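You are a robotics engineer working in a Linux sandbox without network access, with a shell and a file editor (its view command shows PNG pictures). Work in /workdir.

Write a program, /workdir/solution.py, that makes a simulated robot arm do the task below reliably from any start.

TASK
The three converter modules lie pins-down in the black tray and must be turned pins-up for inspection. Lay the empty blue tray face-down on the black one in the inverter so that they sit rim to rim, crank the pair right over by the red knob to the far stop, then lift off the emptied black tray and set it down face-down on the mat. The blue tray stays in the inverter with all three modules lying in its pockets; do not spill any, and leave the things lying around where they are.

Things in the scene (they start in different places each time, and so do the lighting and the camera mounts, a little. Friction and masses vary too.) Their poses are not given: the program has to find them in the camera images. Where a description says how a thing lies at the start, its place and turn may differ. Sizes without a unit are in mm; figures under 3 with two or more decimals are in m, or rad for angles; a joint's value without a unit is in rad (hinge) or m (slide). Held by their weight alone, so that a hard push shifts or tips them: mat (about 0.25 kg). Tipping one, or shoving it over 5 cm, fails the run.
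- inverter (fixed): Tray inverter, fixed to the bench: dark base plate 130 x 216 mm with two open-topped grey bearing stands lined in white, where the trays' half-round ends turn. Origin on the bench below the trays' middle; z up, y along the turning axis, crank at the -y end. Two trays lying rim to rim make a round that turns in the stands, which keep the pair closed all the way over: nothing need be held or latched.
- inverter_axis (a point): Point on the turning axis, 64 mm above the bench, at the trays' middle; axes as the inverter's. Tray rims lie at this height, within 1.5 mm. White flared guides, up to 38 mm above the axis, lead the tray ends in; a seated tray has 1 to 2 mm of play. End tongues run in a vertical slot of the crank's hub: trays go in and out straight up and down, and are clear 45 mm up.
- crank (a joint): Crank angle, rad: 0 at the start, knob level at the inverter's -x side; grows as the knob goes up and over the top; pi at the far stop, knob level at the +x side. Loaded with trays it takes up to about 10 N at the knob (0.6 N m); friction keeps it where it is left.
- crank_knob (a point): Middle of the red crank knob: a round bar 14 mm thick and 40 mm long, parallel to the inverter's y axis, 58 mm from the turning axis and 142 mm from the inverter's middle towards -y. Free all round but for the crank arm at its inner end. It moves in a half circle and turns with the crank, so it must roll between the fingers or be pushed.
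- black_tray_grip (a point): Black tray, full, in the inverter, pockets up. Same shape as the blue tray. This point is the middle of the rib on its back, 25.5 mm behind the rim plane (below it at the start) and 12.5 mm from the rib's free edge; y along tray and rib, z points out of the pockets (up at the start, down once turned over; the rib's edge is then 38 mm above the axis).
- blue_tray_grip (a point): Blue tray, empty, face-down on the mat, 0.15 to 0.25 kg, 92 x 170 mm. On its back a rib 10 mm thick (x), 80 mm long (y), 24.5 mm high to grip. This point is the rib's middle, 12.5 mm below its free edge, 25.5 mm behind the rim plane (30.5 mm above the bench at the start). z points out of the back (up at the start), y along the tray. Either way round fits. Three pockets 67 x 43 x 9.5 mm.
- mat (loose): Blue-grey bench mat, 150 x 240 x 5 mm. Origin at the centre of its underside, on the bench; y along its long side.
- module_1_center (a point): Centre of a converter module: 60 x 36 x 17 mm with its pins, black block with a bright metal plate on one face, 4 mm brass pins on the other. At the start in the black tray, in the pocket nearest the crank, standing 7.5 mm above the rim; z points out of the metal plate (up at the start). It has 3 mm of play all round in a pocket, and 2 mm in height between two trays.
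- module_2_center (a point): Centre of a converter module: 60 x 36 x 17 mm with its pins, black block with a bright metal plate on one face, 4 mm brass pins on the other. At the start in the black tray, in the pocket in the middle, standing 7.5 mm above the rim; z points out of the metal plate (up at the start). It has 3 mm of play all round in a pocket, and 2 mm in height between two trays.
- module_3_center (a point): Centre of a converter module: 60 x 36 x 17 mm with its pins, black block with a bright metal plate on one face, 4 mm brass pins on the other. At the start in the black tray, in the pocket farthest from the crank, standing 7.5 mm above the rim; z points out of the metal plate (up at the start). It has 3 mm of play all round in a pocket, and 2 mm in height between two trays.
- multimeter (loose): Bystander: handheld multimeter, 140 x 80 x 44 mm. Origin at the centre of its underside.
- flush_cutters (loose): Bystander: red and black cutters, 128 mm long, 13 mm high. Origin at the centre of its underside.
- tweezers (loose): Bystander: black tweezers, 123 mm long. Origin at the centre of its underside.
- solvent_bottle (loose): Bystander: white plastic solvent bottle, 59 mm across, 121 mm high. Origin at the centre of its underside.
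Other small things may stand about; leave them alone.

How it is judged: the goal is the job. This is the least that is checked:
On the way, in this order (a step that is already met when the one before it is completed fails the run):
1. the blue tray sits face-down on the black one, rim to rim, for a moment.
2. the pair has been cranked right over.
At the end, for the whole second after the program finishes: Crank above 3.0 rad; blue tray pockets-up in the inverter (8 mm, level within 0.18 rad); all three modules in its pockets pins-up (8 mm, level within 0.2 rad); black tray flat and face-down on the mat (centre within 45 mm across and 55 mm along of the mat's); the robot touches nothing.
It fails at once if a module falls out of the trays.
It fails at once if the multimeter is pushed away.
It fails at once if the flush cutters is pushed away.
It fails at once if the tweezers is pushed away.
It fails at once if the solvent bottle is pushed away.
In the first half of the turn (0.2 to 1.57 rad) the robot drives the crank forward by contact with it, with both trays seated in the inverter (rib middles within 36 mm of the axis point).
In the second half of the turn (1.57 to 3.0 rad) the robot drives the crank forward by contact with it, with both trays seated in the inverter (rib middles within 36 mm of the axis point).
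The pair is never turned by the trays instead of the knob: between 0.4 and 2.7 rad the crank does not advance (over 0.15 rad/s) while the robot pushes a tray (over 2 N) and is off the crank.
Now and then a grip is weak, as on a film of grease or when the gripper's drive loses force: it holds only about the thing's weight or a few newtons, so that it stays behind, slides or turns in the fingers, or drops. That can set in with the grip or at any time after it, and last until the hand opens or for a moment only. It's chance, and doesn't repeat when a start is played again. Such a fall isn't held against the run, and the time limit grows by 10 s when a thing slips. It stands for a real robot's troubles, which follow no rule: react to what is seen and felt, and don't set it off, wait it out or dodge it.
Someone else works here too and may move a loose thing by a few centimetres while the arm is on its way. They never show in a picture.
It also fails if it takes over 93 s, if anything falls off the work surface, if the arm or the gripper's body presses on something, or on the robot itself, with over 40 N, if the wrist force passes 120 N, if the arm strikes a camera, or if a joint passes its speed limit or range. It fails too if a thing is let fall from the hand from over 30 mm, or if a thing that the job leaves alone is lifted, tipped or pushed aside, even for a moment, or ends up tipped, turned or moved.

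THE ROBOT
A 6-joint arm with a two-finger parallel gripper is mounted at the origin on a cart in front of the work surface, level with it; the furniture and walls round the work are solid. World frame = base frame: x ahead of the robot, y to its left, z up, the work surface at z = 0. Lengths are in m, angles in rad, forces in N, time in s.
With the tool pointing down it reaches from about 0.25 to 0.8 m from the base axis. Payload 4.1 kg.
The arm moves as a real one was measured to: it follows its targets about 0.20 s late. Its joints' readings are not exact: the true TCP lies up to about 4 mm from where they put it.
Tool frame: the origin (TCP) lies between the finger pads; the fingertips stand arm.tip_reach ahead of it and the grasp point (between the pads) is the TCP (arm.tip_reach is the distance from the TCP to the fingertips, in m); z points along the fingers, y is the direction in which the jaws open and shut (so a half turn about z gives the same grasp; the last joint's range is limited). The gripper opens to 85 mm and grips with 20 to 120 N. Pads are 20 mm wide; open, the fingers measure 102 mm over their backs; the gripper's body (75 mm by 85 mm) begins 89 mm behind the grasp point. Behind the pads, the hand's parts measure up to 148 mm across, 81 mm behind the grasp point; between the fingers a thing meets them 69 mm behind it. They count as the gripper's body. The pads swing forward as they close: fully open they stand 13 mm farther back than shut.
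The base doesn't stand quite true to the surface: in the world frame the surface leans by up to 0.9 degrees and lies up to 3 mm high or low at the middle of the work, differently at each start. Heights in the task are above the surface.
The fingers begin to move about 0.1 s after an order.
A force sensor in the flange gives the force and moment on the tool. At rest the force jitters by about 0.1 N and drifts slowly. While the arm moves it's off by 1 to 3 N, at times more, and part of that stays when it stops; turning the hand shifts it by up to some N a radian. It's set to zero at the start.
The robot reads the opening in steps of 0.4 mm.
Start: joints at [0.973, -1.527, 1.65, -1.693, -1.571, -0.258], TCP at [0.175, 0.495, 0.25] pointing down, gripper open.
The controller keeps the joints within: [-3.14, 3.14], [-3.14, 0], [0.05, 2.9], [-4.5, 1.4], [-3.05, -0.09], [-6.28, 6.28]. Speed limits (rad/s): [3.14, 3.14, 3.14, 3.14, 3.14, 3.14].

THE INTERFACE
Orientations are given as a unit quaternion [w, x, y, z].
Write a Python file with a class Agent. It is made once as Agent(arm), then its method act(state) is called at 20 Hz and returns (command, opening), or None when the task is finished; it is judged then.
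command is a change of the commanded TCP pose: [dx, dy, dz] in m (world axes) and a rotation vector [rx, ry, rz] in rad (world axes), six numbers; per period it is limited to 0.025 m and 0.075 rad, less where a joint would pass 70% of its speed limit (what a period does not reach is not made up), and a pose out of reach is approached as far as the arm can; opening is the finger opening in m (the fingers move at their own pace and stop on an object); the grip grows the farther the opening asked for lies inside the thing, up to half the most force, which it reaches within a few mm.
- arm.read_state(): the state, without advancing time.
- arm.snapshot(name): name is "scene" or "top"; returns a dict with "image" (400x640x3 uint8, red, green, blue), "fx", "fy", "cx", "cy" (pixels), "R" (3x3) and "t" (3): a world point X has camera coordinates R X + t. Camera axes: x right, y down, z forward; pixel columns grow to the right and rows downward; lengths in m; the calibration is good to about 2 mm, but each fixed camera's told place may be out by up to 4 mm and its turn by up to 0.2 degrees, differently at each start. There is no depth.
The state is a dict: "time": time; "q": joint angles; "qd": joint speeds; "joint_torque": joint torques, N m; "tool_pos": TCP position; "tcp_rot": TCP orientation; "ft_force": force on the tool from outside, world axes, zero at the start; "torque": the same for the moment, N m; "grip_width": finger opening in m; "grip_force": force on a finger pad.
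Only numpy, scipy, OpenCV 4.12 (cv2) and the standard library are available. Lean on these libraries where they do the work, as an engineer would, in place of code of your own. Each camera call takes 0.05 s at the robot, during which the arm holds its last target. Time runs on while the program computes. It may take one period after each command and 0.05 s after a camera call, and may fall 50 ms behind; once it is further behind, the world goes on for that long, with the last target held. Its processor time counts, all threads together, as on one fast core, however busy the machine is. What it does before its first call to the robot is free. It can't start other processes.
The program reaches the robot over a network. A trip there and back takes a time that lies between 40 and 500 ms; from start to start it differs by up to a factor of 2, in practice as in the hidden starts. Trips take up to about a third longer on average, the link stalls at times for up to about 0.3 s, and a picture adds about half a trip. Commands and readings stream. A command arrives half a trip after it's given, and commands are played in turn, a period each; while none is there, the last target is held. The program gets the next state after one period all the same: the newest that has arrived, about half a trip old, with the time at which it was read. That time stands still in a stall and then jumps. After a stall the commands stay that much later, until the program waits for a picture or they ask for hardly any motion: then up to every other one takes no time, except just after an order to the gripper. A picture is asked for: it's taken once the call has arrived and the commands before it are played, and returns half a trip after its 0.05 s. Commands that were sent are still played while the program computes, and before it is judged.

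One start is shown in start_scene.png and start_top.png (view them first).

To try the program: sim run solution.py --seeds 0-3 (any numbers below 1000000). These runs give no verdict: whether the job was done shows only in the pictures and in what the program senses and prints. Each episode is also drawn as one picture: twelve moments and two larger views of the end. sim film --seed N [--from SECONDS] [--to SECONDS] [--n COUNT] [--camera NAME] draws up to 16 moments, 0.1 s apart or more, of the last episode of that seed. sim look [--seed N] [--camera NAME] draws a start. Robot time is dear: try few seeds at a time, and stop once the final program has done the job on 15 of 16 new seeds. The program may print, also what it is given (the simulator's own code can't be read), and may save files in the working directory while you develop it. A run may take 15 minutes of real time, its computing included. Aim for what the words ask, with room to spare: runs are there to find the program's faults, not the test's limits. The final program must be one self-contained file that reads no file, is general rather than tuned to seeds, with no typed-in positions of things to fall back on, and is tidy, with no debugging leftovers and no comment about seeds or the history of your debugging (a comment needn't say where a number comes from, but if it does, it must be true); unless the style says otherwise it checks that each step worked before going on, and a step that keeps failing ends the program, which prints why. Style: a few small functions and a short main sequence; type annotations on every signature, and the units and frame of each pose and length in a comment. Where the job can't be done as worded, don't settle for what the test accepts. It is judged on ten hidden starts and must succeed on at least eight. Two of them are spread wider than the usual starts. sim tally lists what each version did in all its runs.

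View /workdir/start_scene.png

View /workdir/start_top.png

```bash
cd /workdir; ls -la; sim --help; sim run --help; sim film --help; sim look --help; nproc; python3 -V; which sim
```

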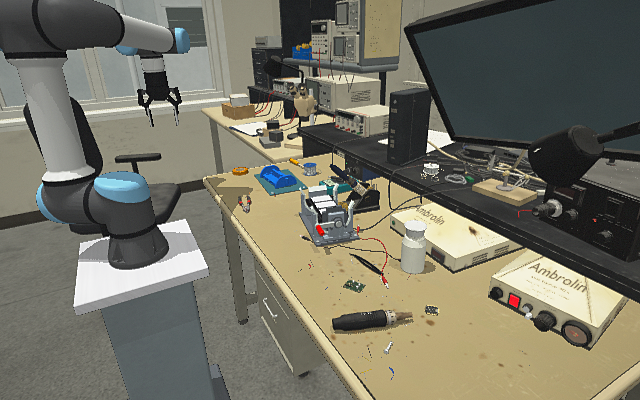

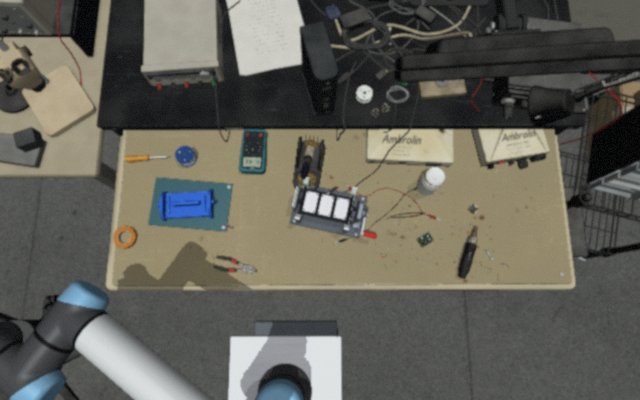

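```text
total 832
drwxr-xr-x  3 agent agent   4096 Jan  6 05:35 .
drwxr-xr-x 23 root  root    4096 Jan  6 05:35 ..
drwxr-xr-x  2 agent agent   4096 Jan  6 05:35 pics
-rw-r--r--  1 agent agent 441650 Jan  1  1970 start_scene.png
-rw-r--r--  1 agent agent 396209 Jan  1  1970 start_top.png
usage: sim [-h] {run,look,film,tally} ...

positional arguments:
  {run,look,film,tally}

options:
  -h, --help            show this help message and exit
usage: sim run [-h] [--seeds SEEDS] [--film] program

positional arguments:
  program

options:
  -h, --help     show this help message and exit
  --seeds SEEDS
  --film
usage: sim film [-h] [--seed SEED] [--from START] [--to STOP] [--n N]
                [--camera CAMERA]

options:
  -h, --help       show this help message and exit
  --seed SEED
  --from START
  --to STOP
  --n N
  --camera CAMERA
usage: sim look [-h] [--seed SEED] [--camera CAMERA]

options:
  -h, --help       show this help message and exit
  --seed SEED
  --camera CAMERA
4
Python 3.13.15
/bin/sim
```

```bash
cd /workdir; mkdir -p data; cat > probe.py <<'E'
import numpy as np, pickle, time, os
class Agent:
    def __init__(s, arm):
        s.arm=arm
        print([a for a in dir(arm) if not a.startswith('_')], arm.tip_reach)
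        st=arm.read_state(); print(st)
        d={'st':st}
        for n in ('top','scene'):
            d[n]=[arm.snapshot(n) for _ in range(2)]
            print(n,{k:v for k,v in d[n][0].items() if k!='image'}, arm.read_state()['time'])
        pickle.dump(d,open('data/p%d.pkl'%len(os.listdir('data')),'wb'))
    def act(s,st): 
        print(st['time'])
        return None
E
sim run probe.py --seeds 0-1; ls pics data; sim look --seed 0; sim look --seed 0 --camera foo
```

```text
seed 0: ran (2.11 s)
  peaks (forces smoothed over 0.04 s; joint_speed as a share of its limit): {'wrist_N': 0.04, 'joint_speed': 0.0}
  printed:
    ['IKError', 'read_state', 'snapshot', 'tip_reach'] 0.019
    {'time': 0.0, 'q': array([ 0.9729  , -1.527096,  1.649604, -1.6932  , -1.5708  , -0.258108]), 'qd': array([ 7.19986364e-04, -3.39096864e-04, -1.43971335e-03, -7.80328155e-04,
           -6.95596792e-04,  6.49789038e-05]), 'joint_torque': array([-1.62782876e-02, -2.53758056e+01, -2.29459731e+01, -2.52039679e+00,
           -4.21759331e-03,  3.02509229e-03]), 'tool_pos': array([0.17497676, 0.49496987, 0.25015472]), 'tcp_rot': array([ 1.99691820e-05,  8.16482555e-01,  5.77370102e-01, -4.82247334e-05]), 'ft_force': array([0., 0., 0.]), 'torque': array([-4.11421788e-05, -5.78883600e-04,  3.50172710e-04]), 'grip_force': 0.0, 'grip_width': 0.085272}
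    top {'fx': 461.7911242133771, 'fy': 461.7911242133771, 'cx': 314.83225297055156, 'cy': 195.9505936847602, 'R': array([[-0.00310892, -0.99996971, -0.0071351 ],
           [-0.9789776 ,  0.00449867, -0.20391817],
           [ 0.20394409,  0.00635113, -0.97896194]]), 't': array([-0.05580673,  0.54048663,  1.2746076 ])} 0.3583
    scene {'fx': 372.0757368827121, 'fy': 372.0757368827121, 'cx': 320.52610268708247, 'cy': 192.38725410894924, 'R': array([[ 0.88430853, -0.46577804, -0.0323918 ],
           [-0.21763099, -0.34981882, -0.91118799],
           [ 0.4130801 ,  0.81282077, -0.41071551]]), 't': array([-0.49120927,  0.14569306,  1.03195749])} 0.7583
    0.7583
seed 1: ran (2.17 s)
  peaks (forces smoothed over 0.04 s; joint_speed as a share of its limit): {'wrist_N': 0.02, 'joint_speed': 0.0}
  printed:
    ['IKError', 'read_state', 'snapshot', 'tip_reach'] 0.019
    {'time': 0.0, 'q': array([ 0.9729  , -1.527096,  1.649604, -1.6932  , -1.5708  , -0.258096]), 'qd': array([-0.00043503,  0.00017028, -0.00159076,  0.00023135,  0.00066794,
            0.0012651 ]), 'joint_torque': array([-3.73265704e-01, -2.47954504e+01, -2.30010709e+01, -2.54330769e+00,
           -4.22542124e-03,  6.96681258e-03]), 'tool_pos': array([0.17497676, 0.49496987, 0.25015472]), 'tcp_rot': array([ 1.99694713e-05,  8.16486019e-01,  5.77365203e-01, -4.82246136e-05]), 'ft_force': array([0., 0., 0.]), 'torque': array([0.00670959, 0.0044728 , 0.00252825]), 'grip_force': 0.0, 'grip_width': 0.085272}
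    top {'fx': 461.7911242133771, 'fy': 461.7911242133771, 'cx': 314.83225297055156, 'cy': 195.9505936847602, 'R': array([[-0.01901808, -0.99980279,  0.00571729],
           [-0.98564585,  0.01778875, -0.16788634],
           [ 0.16775152, -0.0088281 , -0.98578978]]), 't': array([-0.06759301,  0.51219514,  1.28671887])} 0.3833
    scene {'fx': 372.0757368827121, 'fy': 372.0757368827121, 'cx': 320.52610268708247, 'cy': 192.38725410894924, 'R': array([[ 0.88345517, -0.4683345 , -0.01302931],
           [-0.20963801, -0.37027985, -0.90495566],
           [ 0.41899746,  0.80221919, -0.42530636]]), 't': array([-0.5128277 ,  0.14882545,  1.0081478 ])} 0.8167
    0.8167
2 run
data:
p0.pkl
p1.pkl

pics:
picture: /workdir/pics/look_1.png
refused: cameras: scene, top
```

```bash
cd /workdir; sim run probe.py --seeds 2-11 | grep -E "^seed|^    [0-9]"; ls data; cat > viz.py <<'E'
import pickle,numpy as np,cv2,sys
def load(i): return pickle.load(open(f'data/p{i}.pkl','rb'))
if __name__=='__main__':
    T=[load(i)['top'][0]['image'][100:310,90:590] for i in range(12)]
    m=np.vstack([np.hstack(T[i:i+3]) for i in range(0,12,3)])
    cv2.imwrite('pics/a.png',m[...,::-1])
    T=[load(i)['scene'][0]['image'][130:300,190:450] for i in range(12)]
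    m=np.vstack([np.hstack(T[i:i+3]) for i in range(0,12,3)])
    cv2.imwrite('pics/b.png',cv2.resize(m,None,fx=2,fy=2,interpolation=cv2.INTER_CUBIC)[...,::-1])
E
python3 viz.py; python3 -c "
import cv2;print(cv2.imread('pics/look_1.png').shape)"
```

View /workdir/pics/a.png

View /workdir/pics/b.png

```text
seed 2: ran (2.08 s)
    0.7333
seed 3: ran (1.91 s)
    0.575
seed 4: ran (1.92 s)
    0.5917
seed 5: ran (2.25 s)
    0.8917
seed 6: ran (1.98 s)
    0.6417
seed 7: ran (1.96 s)
    0.6167
seed 8: ran (2.26 s)
    0.9
seed 9: ran (1.93 s)
    0.6
seed 10: ran (1.92 s)
    0.5833
seed 11: ran (2.03 s)
    0.6917
p0.pkl
p1.pkl
p10.pkl
p11.pkl
p2.pkl
p3.pkl
p4.pkl
p5.pkl
p6.pkl
p7.pkl
p8.pkl
p9.pkl
(400, 640, 3)
```

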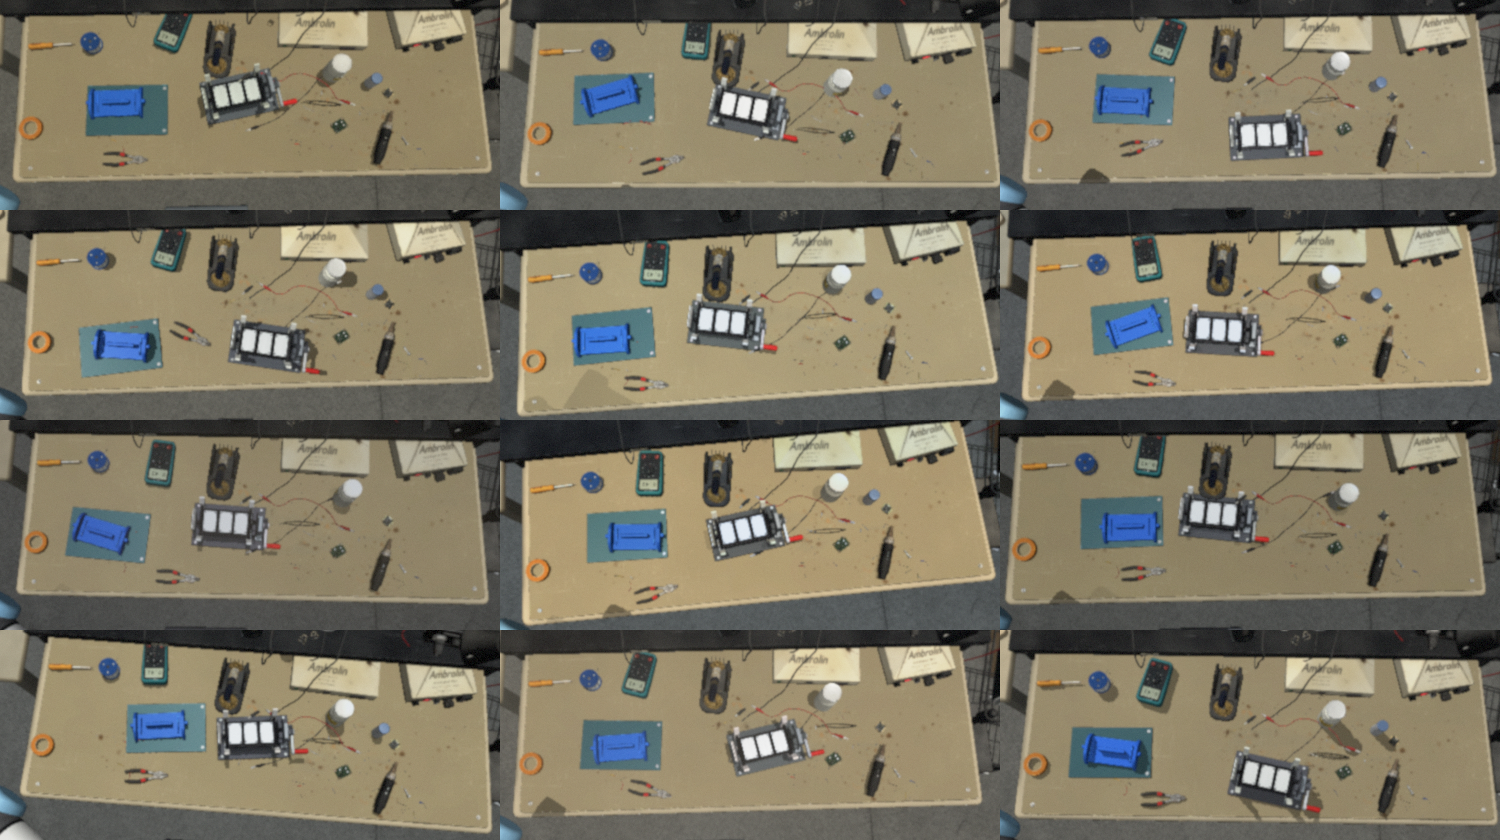

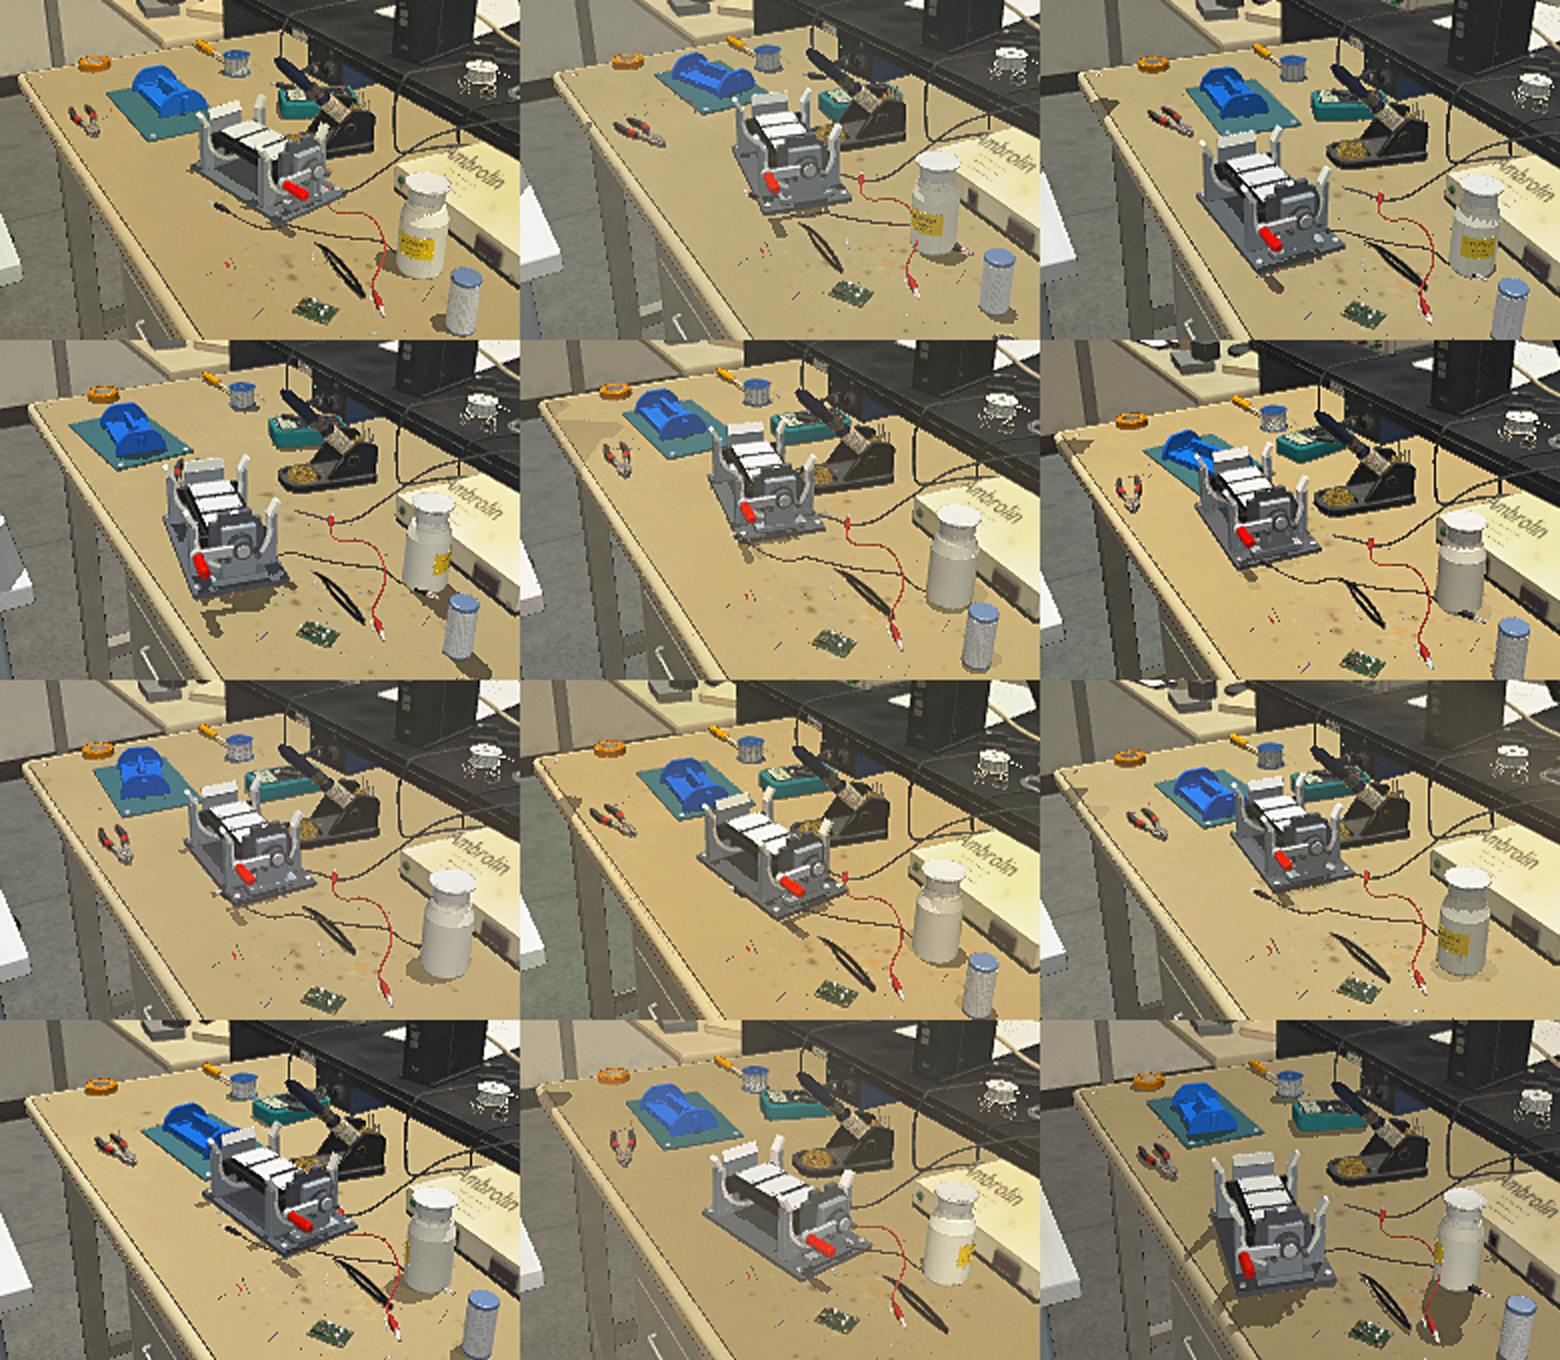

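```bash
cd /workdir; cat >> viz.py <<'E'
def proj(c,X):
    P=np.asarray(X)@c['R'].T+c['t']
    return np.stack([c['fx']*P[...,0]/P[...,2]+c['cx'],c['fy']*P[...,1]/P[...,2]+c['cy']],-1)
def ortho(c,z,x0,x1,y0,y1,res):
    xs=np.arange(x1,x0,-res);ys=np.arange(y1,y0,-res)
    X=np.stack(list(np.meshgrid(xs,ys,indexing='ij'))+[np.full((len(xs),len(ys)),z)],-1)
    uv=proj(c,X).astype(np.float32)
    return cv2.remap(c['image'],uv[...,0],uv[...,1],cv2.INTER_CUBIC)
E
python3 -c "
from viz import *
m=np.vstack([ortho(load(i)['top'][0],0.06,0.33,0.73,-0.35,0.45,0.0005) for i in (0,3)])
cv2.imwrite('pics/a.png',m[...,::-1])
a=load(3)['scene'][0]['image'];b=load(10)['scene'][0]['image']
m=np.hstack([cv2.resize(x[150:275,215:365],None,fx=6,fy=6,interpolation=cv2.INTER_CUBIC) for x in (a,b)])
cv2.imwrite('pics/b.png',m[...,::-1])
for n in ('top','scene'):
  d=load(0)[n];print((d[0]['image'].astype(float)-d[1]['image']).std(), -d[0]['R'].T@d[0]['t'])
"
```

View /workdir/pics/a.png

View /workdir/pics/b.png

```text
2.8495542984548767 [ 0.28770848 -0.06533171  1.35481133]
1.9095189820252574 [ 0.06184838 -0.99382334  0.55677031]
```

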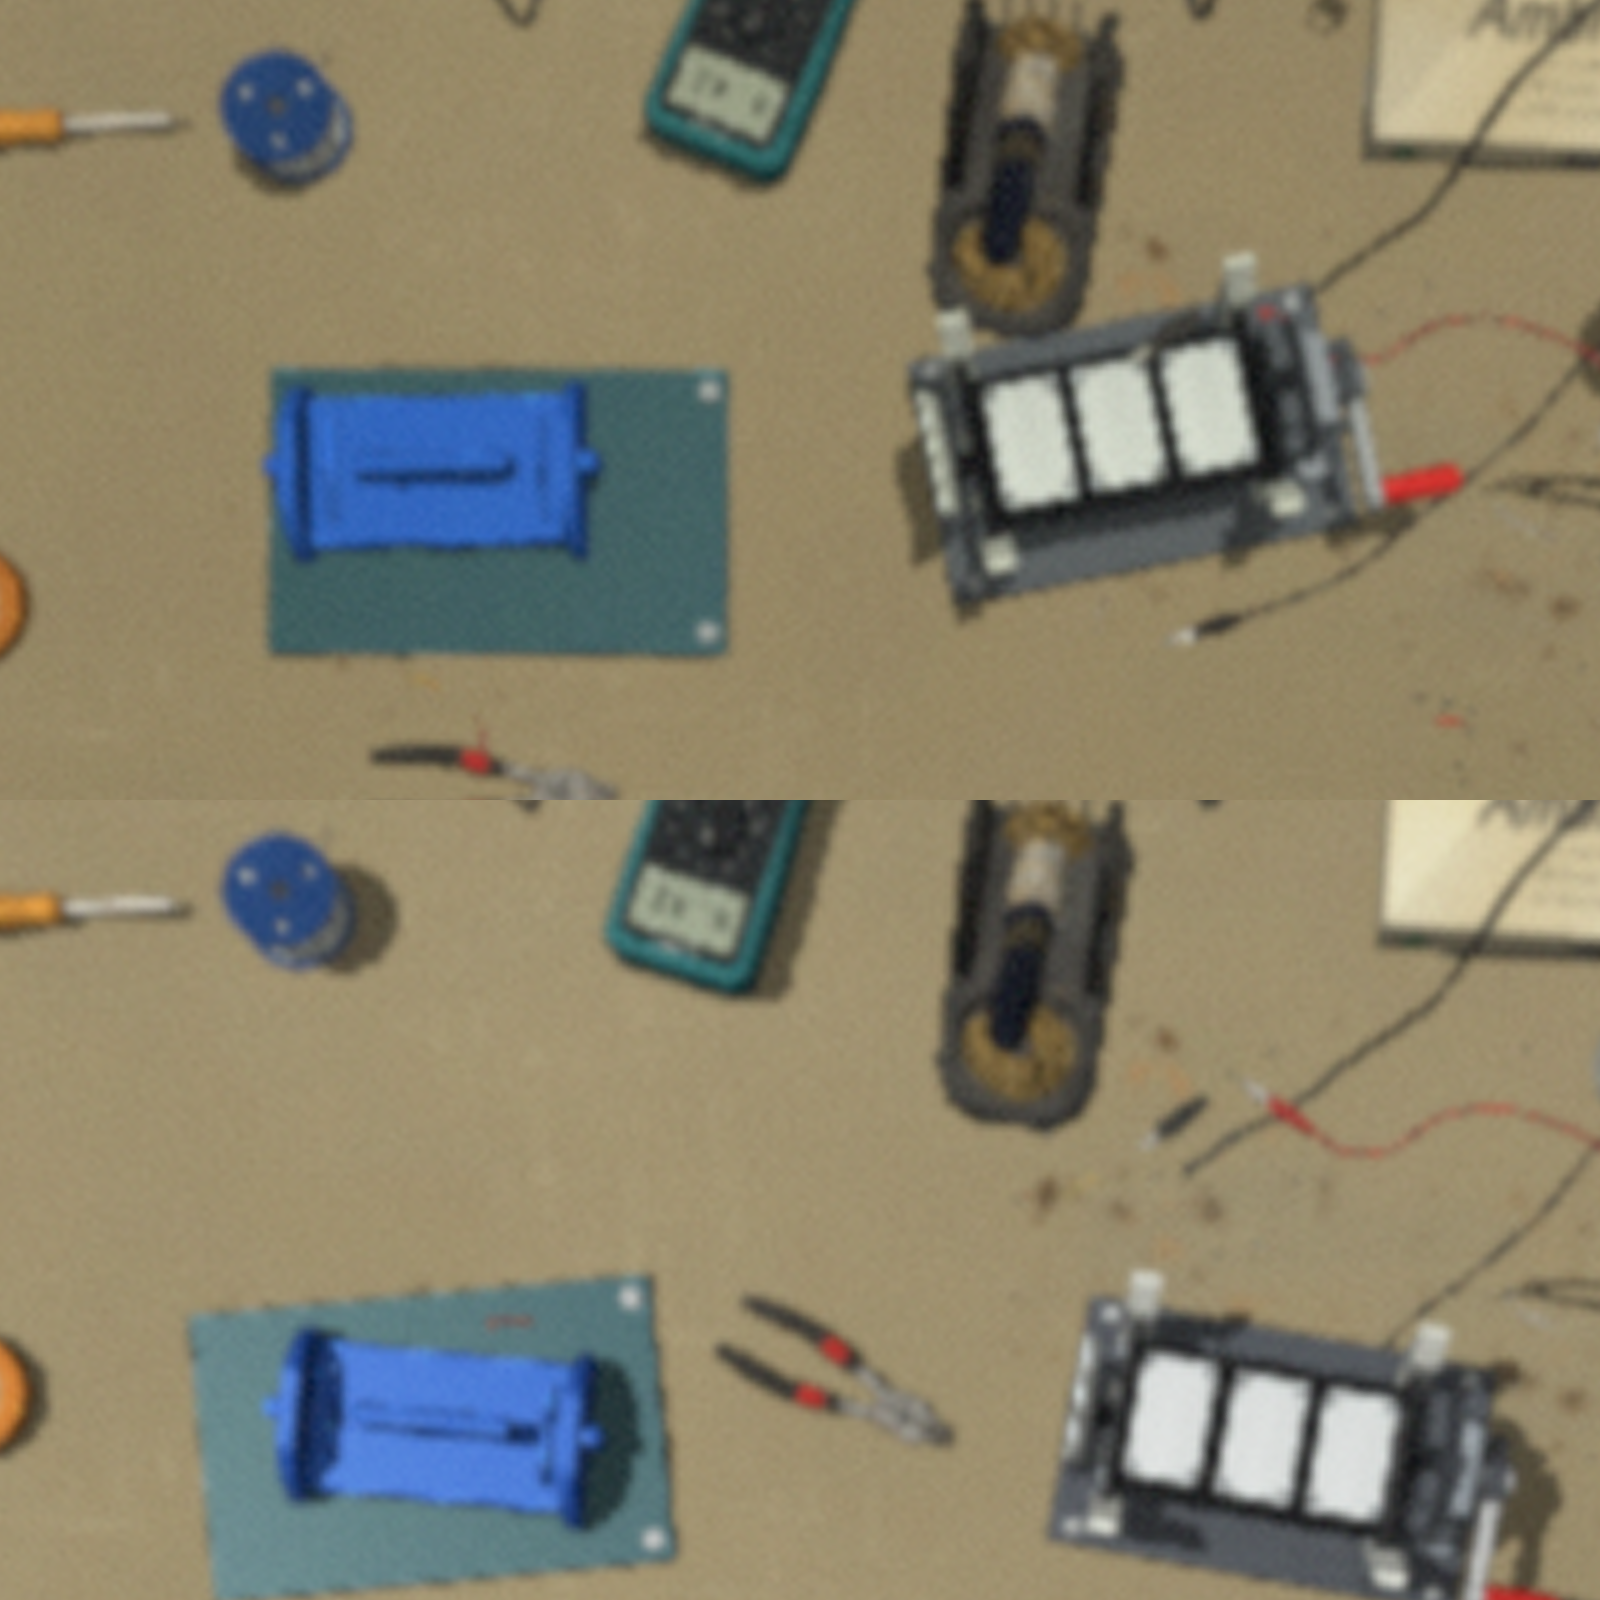

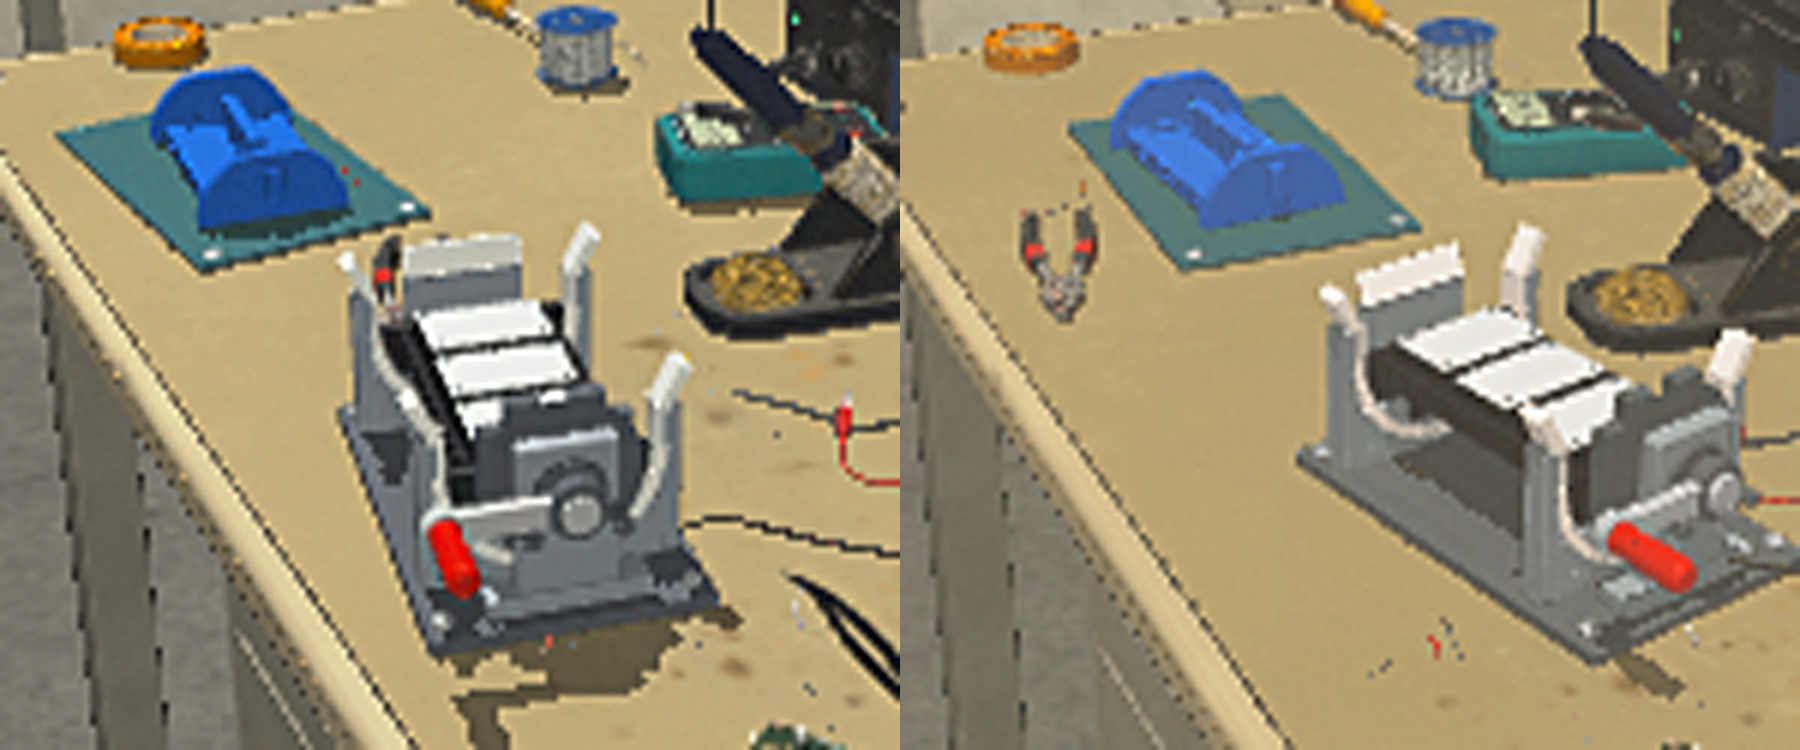

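```bash
cd /workdir; cat > geo.py <<'E'
from viz import *
from scipy.optimize import least_squares
from scipy.spatial.transform import Rotation as Rot
import itertools
def box(x,y,z): return np.array(list(itertools.product(x,y,z)),float)
def tray(g):
    R,w,y0,y1,tw,th,ty,H=g
    a=np.linspace(0,np.pi,13)
    P=[box((-w,w),(-y0,y0),(0,13.5)),box((-5,5),(-40,40),(13,38))]
    for s in (1,-1):
        P.append(np.array([[R*np.cos(t),s*y,H*np.sin(t)] for t in a for y in (y0,y1)]))
        P.append(box((-tw,tw),(s*y1,s*ty),(0,th)))
    return [p/1000 for p in P]
def sdf(c,parts,pts):
    out=[]
    for p in parts:
        h=cv2.convexHull(proj(c,p).astype(np.float32),returnPoints=False)[:,0]
        h=proj(c,p)[h]
        e=np.roll(h,-1,0)-h; n=np.stack([e[:,1],-e[:,0]],1); n/=np.linalg.norm(n,axis=1)[:,None]+1e-12
        out.append((pts@n.T-(h*n).sum(1)).max(1))
    return np.min(out,0)
def edges(f,m):
    out=[]
    for ax in (0,1):
        m2=np.roll(m,-1,ax); f2=np.roll(f,-1,ax)
        r,cc=np.nonzero(m!=m2); t=np.clip(f[r,cc]/(f[r,cc]-f2[r,cc]+1e-9),0,1)
        out.append(np.stack([cc+t*(ax==1),r+t*(ax==0)],1))
    return np.vstack(out)
def back(c,uv,z):
    o=-c['R'].T@c['t']; d=np.r_[(uv[0]-c['cx'])/c['fx'],(uv[1]-c['cy'])/c['fy'],1]@c['R']
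    return o+d*(z-o[2])/d[2]
def blue(c):
    im=c['image'].astype(np.float32); f=(im[...,2]-im[...,1])/(im[...,2]+im[...,1]+10)-0.17
    n,l,st,ce=cv2.connectedComponentsWithStats((f>0).astype(np.uint8))
    best=max((i for i in range(1,n) if 0.3<back(c,ce[i],0.02)[0]<0.7 and 0<back(c,ce[i],0.02)[1]<0.5),key=lambda i:st[i,4])
    from scipy.ndimage import binary_fill_holes
    m=binary_fill_holes(l==best)
    return edges(f,m),back(c,ce[best],0.02)
def place(parts,p): 
    R=Rot.from_rotvec([0,0,p[3]]).as_matrix(); return [q@R.T+p[:3] for q in parts]
if __name__=='__main__':
    D=[load(i) for i in range(12)]
    obs=[[(d[n][0],)+blue(d[n][0]) for n in ('top','scene')] for d in D]
    g0=np.array([46,40,68,78,5,25,85,46.])
    x0=np.r_[g0,np.concatenate([np.r_[o[0][2][:2],0,o[1][2][:2]] for o in obs])]
    def res(x):
        P=tray(x[:8]);r=[]
        for i,o in enumerate(obs):
            p=x[8+5*i:13+5*i]
            r.append(sdf(o[0][0],place(P,np.r_[p[:2],0.005,p[2]]),o[0][1]))
            r.append(sdf(o[1][0],place(P,np.r_[p[3:],0.005,p[2]]),o[1][1]))
        return np.concatenate(r)
    s=least_squares(res,x0,loss='cauchy',f_scale=0.7,x_scale='jac',max_nfev=60)
    np.set_printoptions(precision=4,suppress=True)
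    print(s.x[:8],np.median(abs(s.fun)));p=s.x[8:].reshape(-1,5);print(np.c_[p[:,:3],1000*(p[:,3:]-p[:,:2])])
    ims=[]
    for i in (0,1,3,6):
      row=[]
      for k in (0,1):
        c=obs[i][k][0];pp=np.r_[p[i,:2] if k==0 else p[i,3:],0.005,p[i,2]]
        u,v=proj(c,pp[:3]).astype(int);im=cv2.resize(c['image'][v-22:v+22,u-40:u+40],None,fx=9,fy=9,interpolation=0)
        for q in place(tray(s.x[:8]),pp):
            cv2.polylines(im,[cv2.convexHull(((proj(c,q)-[u-40,v-22]+.5)*9).astype(np.int32))],True,(255,255,0))
        row.append(im)
      ims.append(np.hstack(row))
    cv2.imwrite('pics/a.png',np.vstack(ims)[...,::-1])
E
time python3 geo.py
```

View /workdir/pics/a.png

```text
[45.1243 38.1093 68.286  74.6675  4.3276 36.9681 82.9692 43.3387] 0.19102968796145348
[[  0.5021   0.2412   0.0182   5.138   -1.3601]
 [  0.5526   0.2838   0.29     7.0213  25.9455]
 [  0.52     0.2327  -0.06    -3.1867  -3.9597]
 [  0.4226   0.24    -0.092   -2.959   11.6369]
 [  0.4802   0.2825   0.0031   1.4039  10.2796]
 [  0.4908   0.2022   0.3176 -21.0967  76.4328]
 [  0.466    0.2916  -0.2682   3.7612  15.1263]
 [  0.5063   0.1916  -0.0843   3.7792   4.1316]
 [  0.4976   0.1839   0.0107   1.1693   9.7595]
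 [  0.5267   0.1424   0.1287  -4.9094   9.4806]
 [  0.4792   0.2222   0.053    8.3128  19.3533]
 [  0.4691   0.2595  -0.115   -1.993  -10.6287]]

real	0m13.300s
user	0m21.150s
sys	0m0.135s
```

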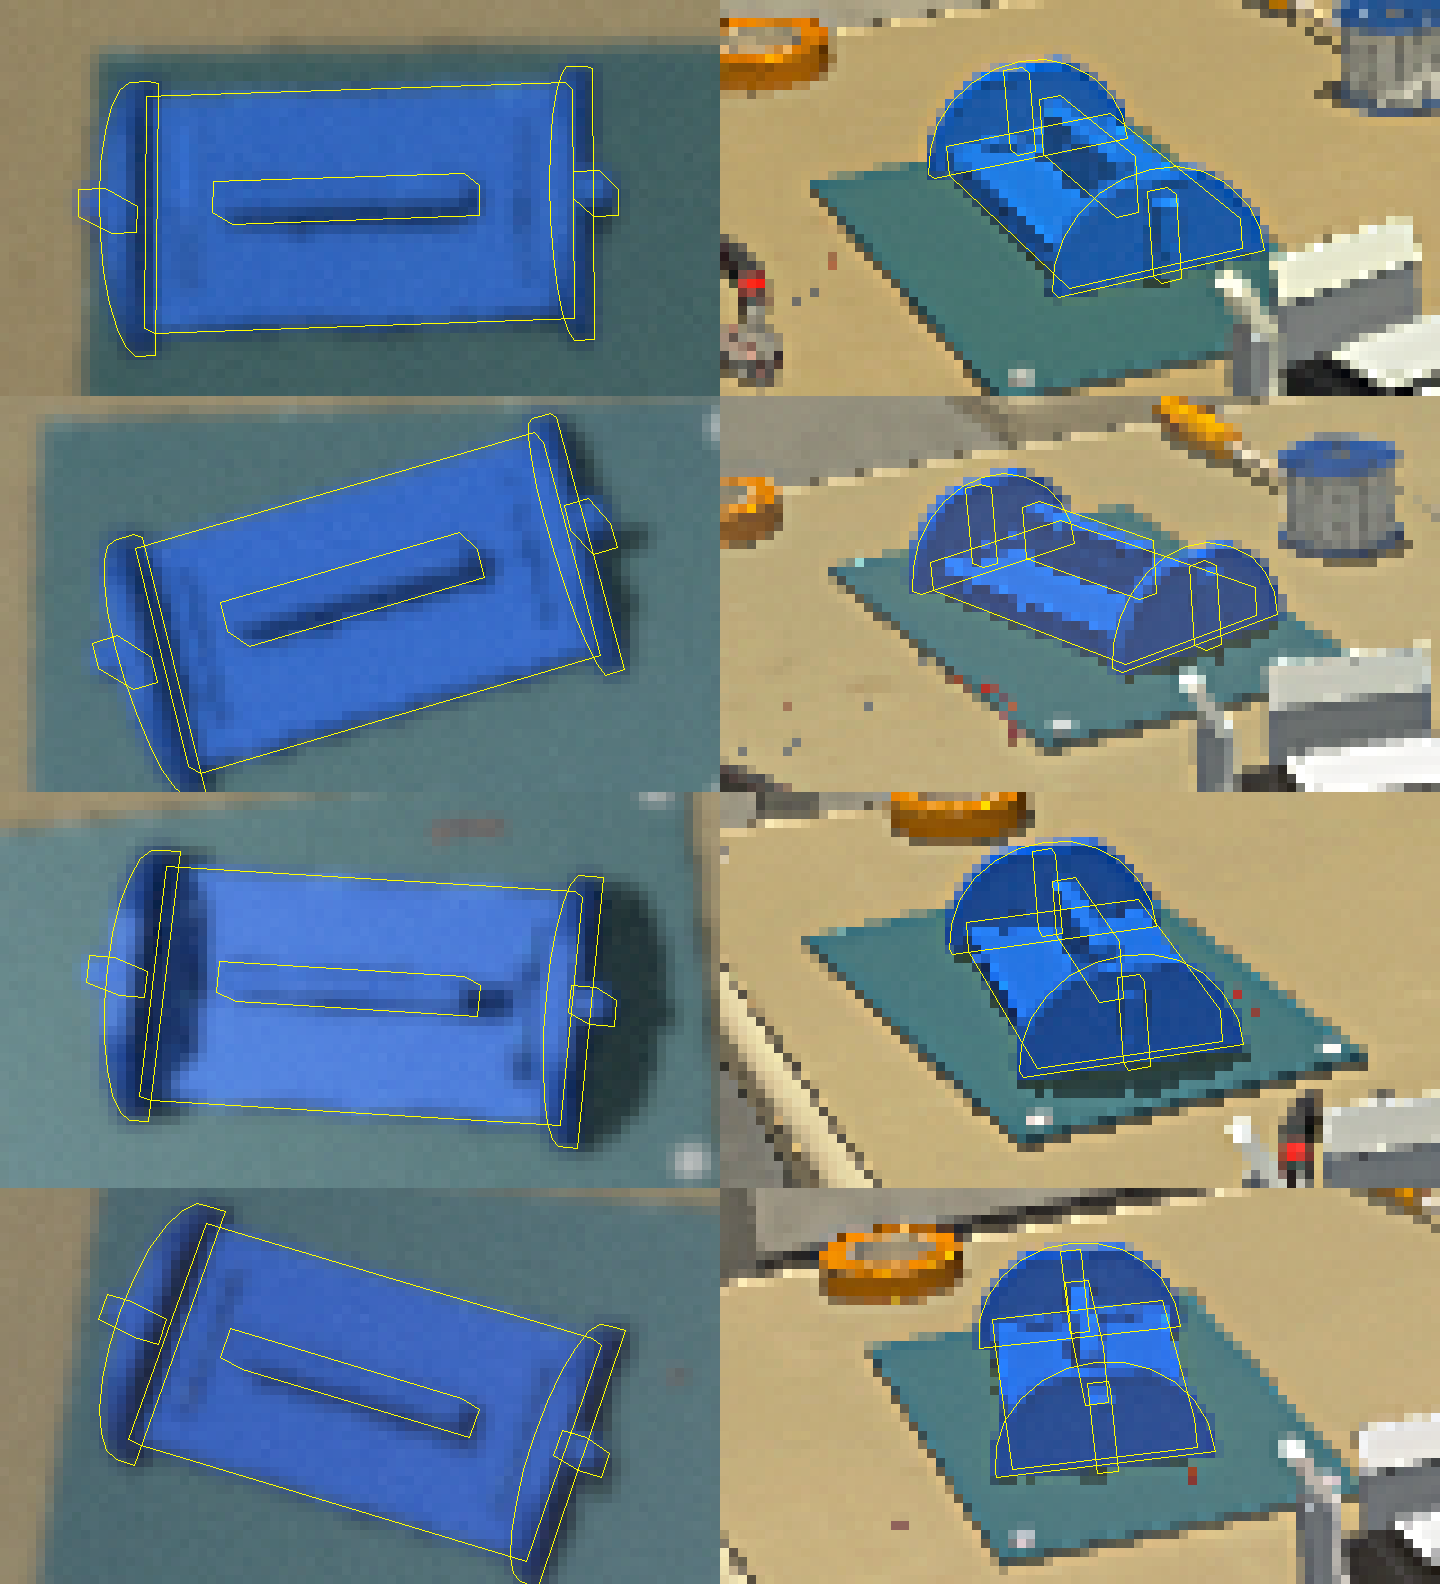

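```bash
cd /workdir; cat > geo2.py <<'E'
from geo import *
np.set_printoptions(precision=1,suppress=True,linewidth=200)
def blobs(m,lo=3):
    n,l,st,ce=cv2.connectedComponentsWithStats(m.astype(np.uint8),connectivity=4)
    return [(l==i,st[i,4],ce[i]) for i in range(1,n) if st[i,4]>=lo]
ims=[];acc=[]
for i in range(12):
    c=load(i)['top'][0]; im=c['image'].astype(np.float32)
    red=(im[...,0]-np.maximum(im[...,1],im[...,2]))
    ks=[(b[1],back(c,b[2],0.064)) for b in blobs(red>70,15)]
    ks=[k for k in ks if .3<k[1][0]<.7 and -.4<k[1][1]<.2]
    k=max(ks,key=lambda k:k[0])[1]
    w=im.min(2); 
    ms=[back(c,b[2],0.0715) for b in blobs(w>140,150) if b[1]<400]
    ms=np.array([m for m in ms if np.linalg.norm(m-k)<0.23 and m[1]>k[1]+.04 and m[0]<.62]); ms=ms[np.argsort(ms[:,1])]
    ce=ms.mean(0); d=k-ce; yaw=np.arctan2(d[1],d[0])-np.arctan2(-142,-58); yaw=(yaw+np.pi)%(2*np.pi)-np.pi
    R=Rot.from_rotvec([0,0,yaw]).as_matrix()
    tips=[(back(c,b[2],0.098)-ce)@R*1000 for b in blobs(w>135,6) if b[1]<100]
    tips=np.array([t[:2] for t in tips if 45<abs(t[0])<70 and 60<abs(t[1])<85]);tips=tips[np.argsort(np.arctan2(tips[:,1],tips[:,0]))]
    print(i,[q[0] for q in ks],ce*1000,'%.3f'%yaw,'%.1f'%(1000*np.hypot(*d[:2])),((ms-ce)@R*1000)[:,:2].ravel(),tips.ravel())
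    gx,gy=np.meshgrid(np.arange(.1,-.1,-.0004),np.arange(.14,-.18,-.0004),indexing='ij')
    X=np.stack([gx,gy,0*gx+0.03],-1)@R.T+ce
    uv=proj(c,X).astype(np.float32); acc.append(cv2.remap(c['image'],uv[...,0],uv[...,1],cv2.INTER_CUBIC))
cv2.imwrite('pics/a.png',np.vstack([np.hstack([np.mean(acc,0).astype(np.uint8),acc[2]]),np.hstack([acc[6],acc[10]])])[...,::-1])
def tri(i,a,b):
    d=load(i);A=np.zeros((3,3));B=np.zeros(3)
    for c,uv in((d['top'][0],a),(d['scene'][0],b)):
        o=-c['R'].T@c['t'];v=back(c,uv,0)-o;v/=np.linalg.norm(v);M=np.eye(3)-np.outer(v,v);A+=M;B+=M@o
    return np.linalg.solve(A,B)
d=load(3);c=d['top'][0]
u=proj(c,[0.73-(1048-800)*.0005,0.45-1008*.0005,.06])
print('iron tip',1000*tri(3,u,(215+700/6,150+35/6)))
E
python3 geo2.py
```

View /workdir/pics/a.png

```text
0 [np.int32(60)] [ 515.6 -108.8   71.5] 0.208 154.3 [ -0.5 -44.8   0.2   0.2   0.3  44.6] [-58.3 -70.4  60.3 -72.1  57.5  71.  -56.3  71.2]
1 [np.int32(66)] [ 505.9 -111.1   71.5] -0.206 155.2 [  0.4 -46.1  -0.8   0.2   0.4  45.8] [-57.2 -71.2  54.1 -72.6  55.9  69.7 -58.1  73. ]
2 [np.int32(59)] [ 405.  -176.5   71.5] 0.037 153.1 [ -0.5 -44.9  -0.1   0.    0.7  44.9] [-57.7 -70.3  55.4 -70.5  55.1  71.3 -56.7  70.4]
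3 [np.int32(59)] [ 409.9 -180.1   71.5] -0.171 154.0 [ -0.9 -45.8  -0.3  -0.5   1.2  46.3] [-57.7 -70.6  55.3 -71.7  57.5  69.2 -58.1  74.5]
4 [np.int32(66), np.int32(15)] [501.  -67.7  71.5] -0.181 153.8 [ -0.5 -45.2   0.2  -0.6   0.3  45.8] [-56.7 -70.3  55.2 -72.5  53.6  71.5 -58.4  73.2]
5 [np.int32(59), np.int32(16)] [460.5 -53.4  71.5] -0.097 153.5 [ -0.6 -45.6  -0.    0.2   0.6  45.5] [-56.6 -71.3  55.7 -70.5  56.3  71.  -58.3  72.6]
6 [np.int32(52)] [498.2 -79.8  71.5] -0.047 154.2 [ -0.9 -44.7   0.6  -0.7   0.3  45.3] [-58.5 -70.4  56.7 -71.7  57.6  71.4 -59.8  74.2]
7 [np.int32(64), np.int32(17)] [ 487.3 -126.    71.5] 0.132 154.1 [ -0.1 -45.7  -0.2   0.2   0.3  45.5] [-58.  -70.6  55.3 -70.3  57.   71.2 -56.9  70.9]
8 [np.int32(62)] [524.  -59.4  71.5] -0.115 155.1 [  0.  -45.2  -0.3  -1.    0.3  46.2] [-58.1 -72.   58.  -72.   55.9  69.9 -58.7  71.5]
9 [np.int32(51)] [ 514.7 -129.8   71.5] 0.129 154.4 [ -0.7 -45.7  -0.2   0.7   0.9  44.9] [-58.4 -69.9  56.7 -71.6  57.   70.5 -55.8  72.8]
10 [np.int32(57)] [ 466.  -202.8   71.5] 0.217 154.6 [ -0.2 -45.1  -0.7   0.4   1.   44.7] [-57.2 -72.   54.3 -71.5  55.   69.5 -56.8  69.7]
11 [np.int32(59)] [ 396.4 -183.3   71.5] -0.195 154.8 [ -1.3 -44.8   0.1  -0.3   1.1  45.1] [-56.9 -69.7  59.6 -73.3  62.2  69.  -55.2  71.4]
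iron tip [576.7 -56.1 164. ]
```

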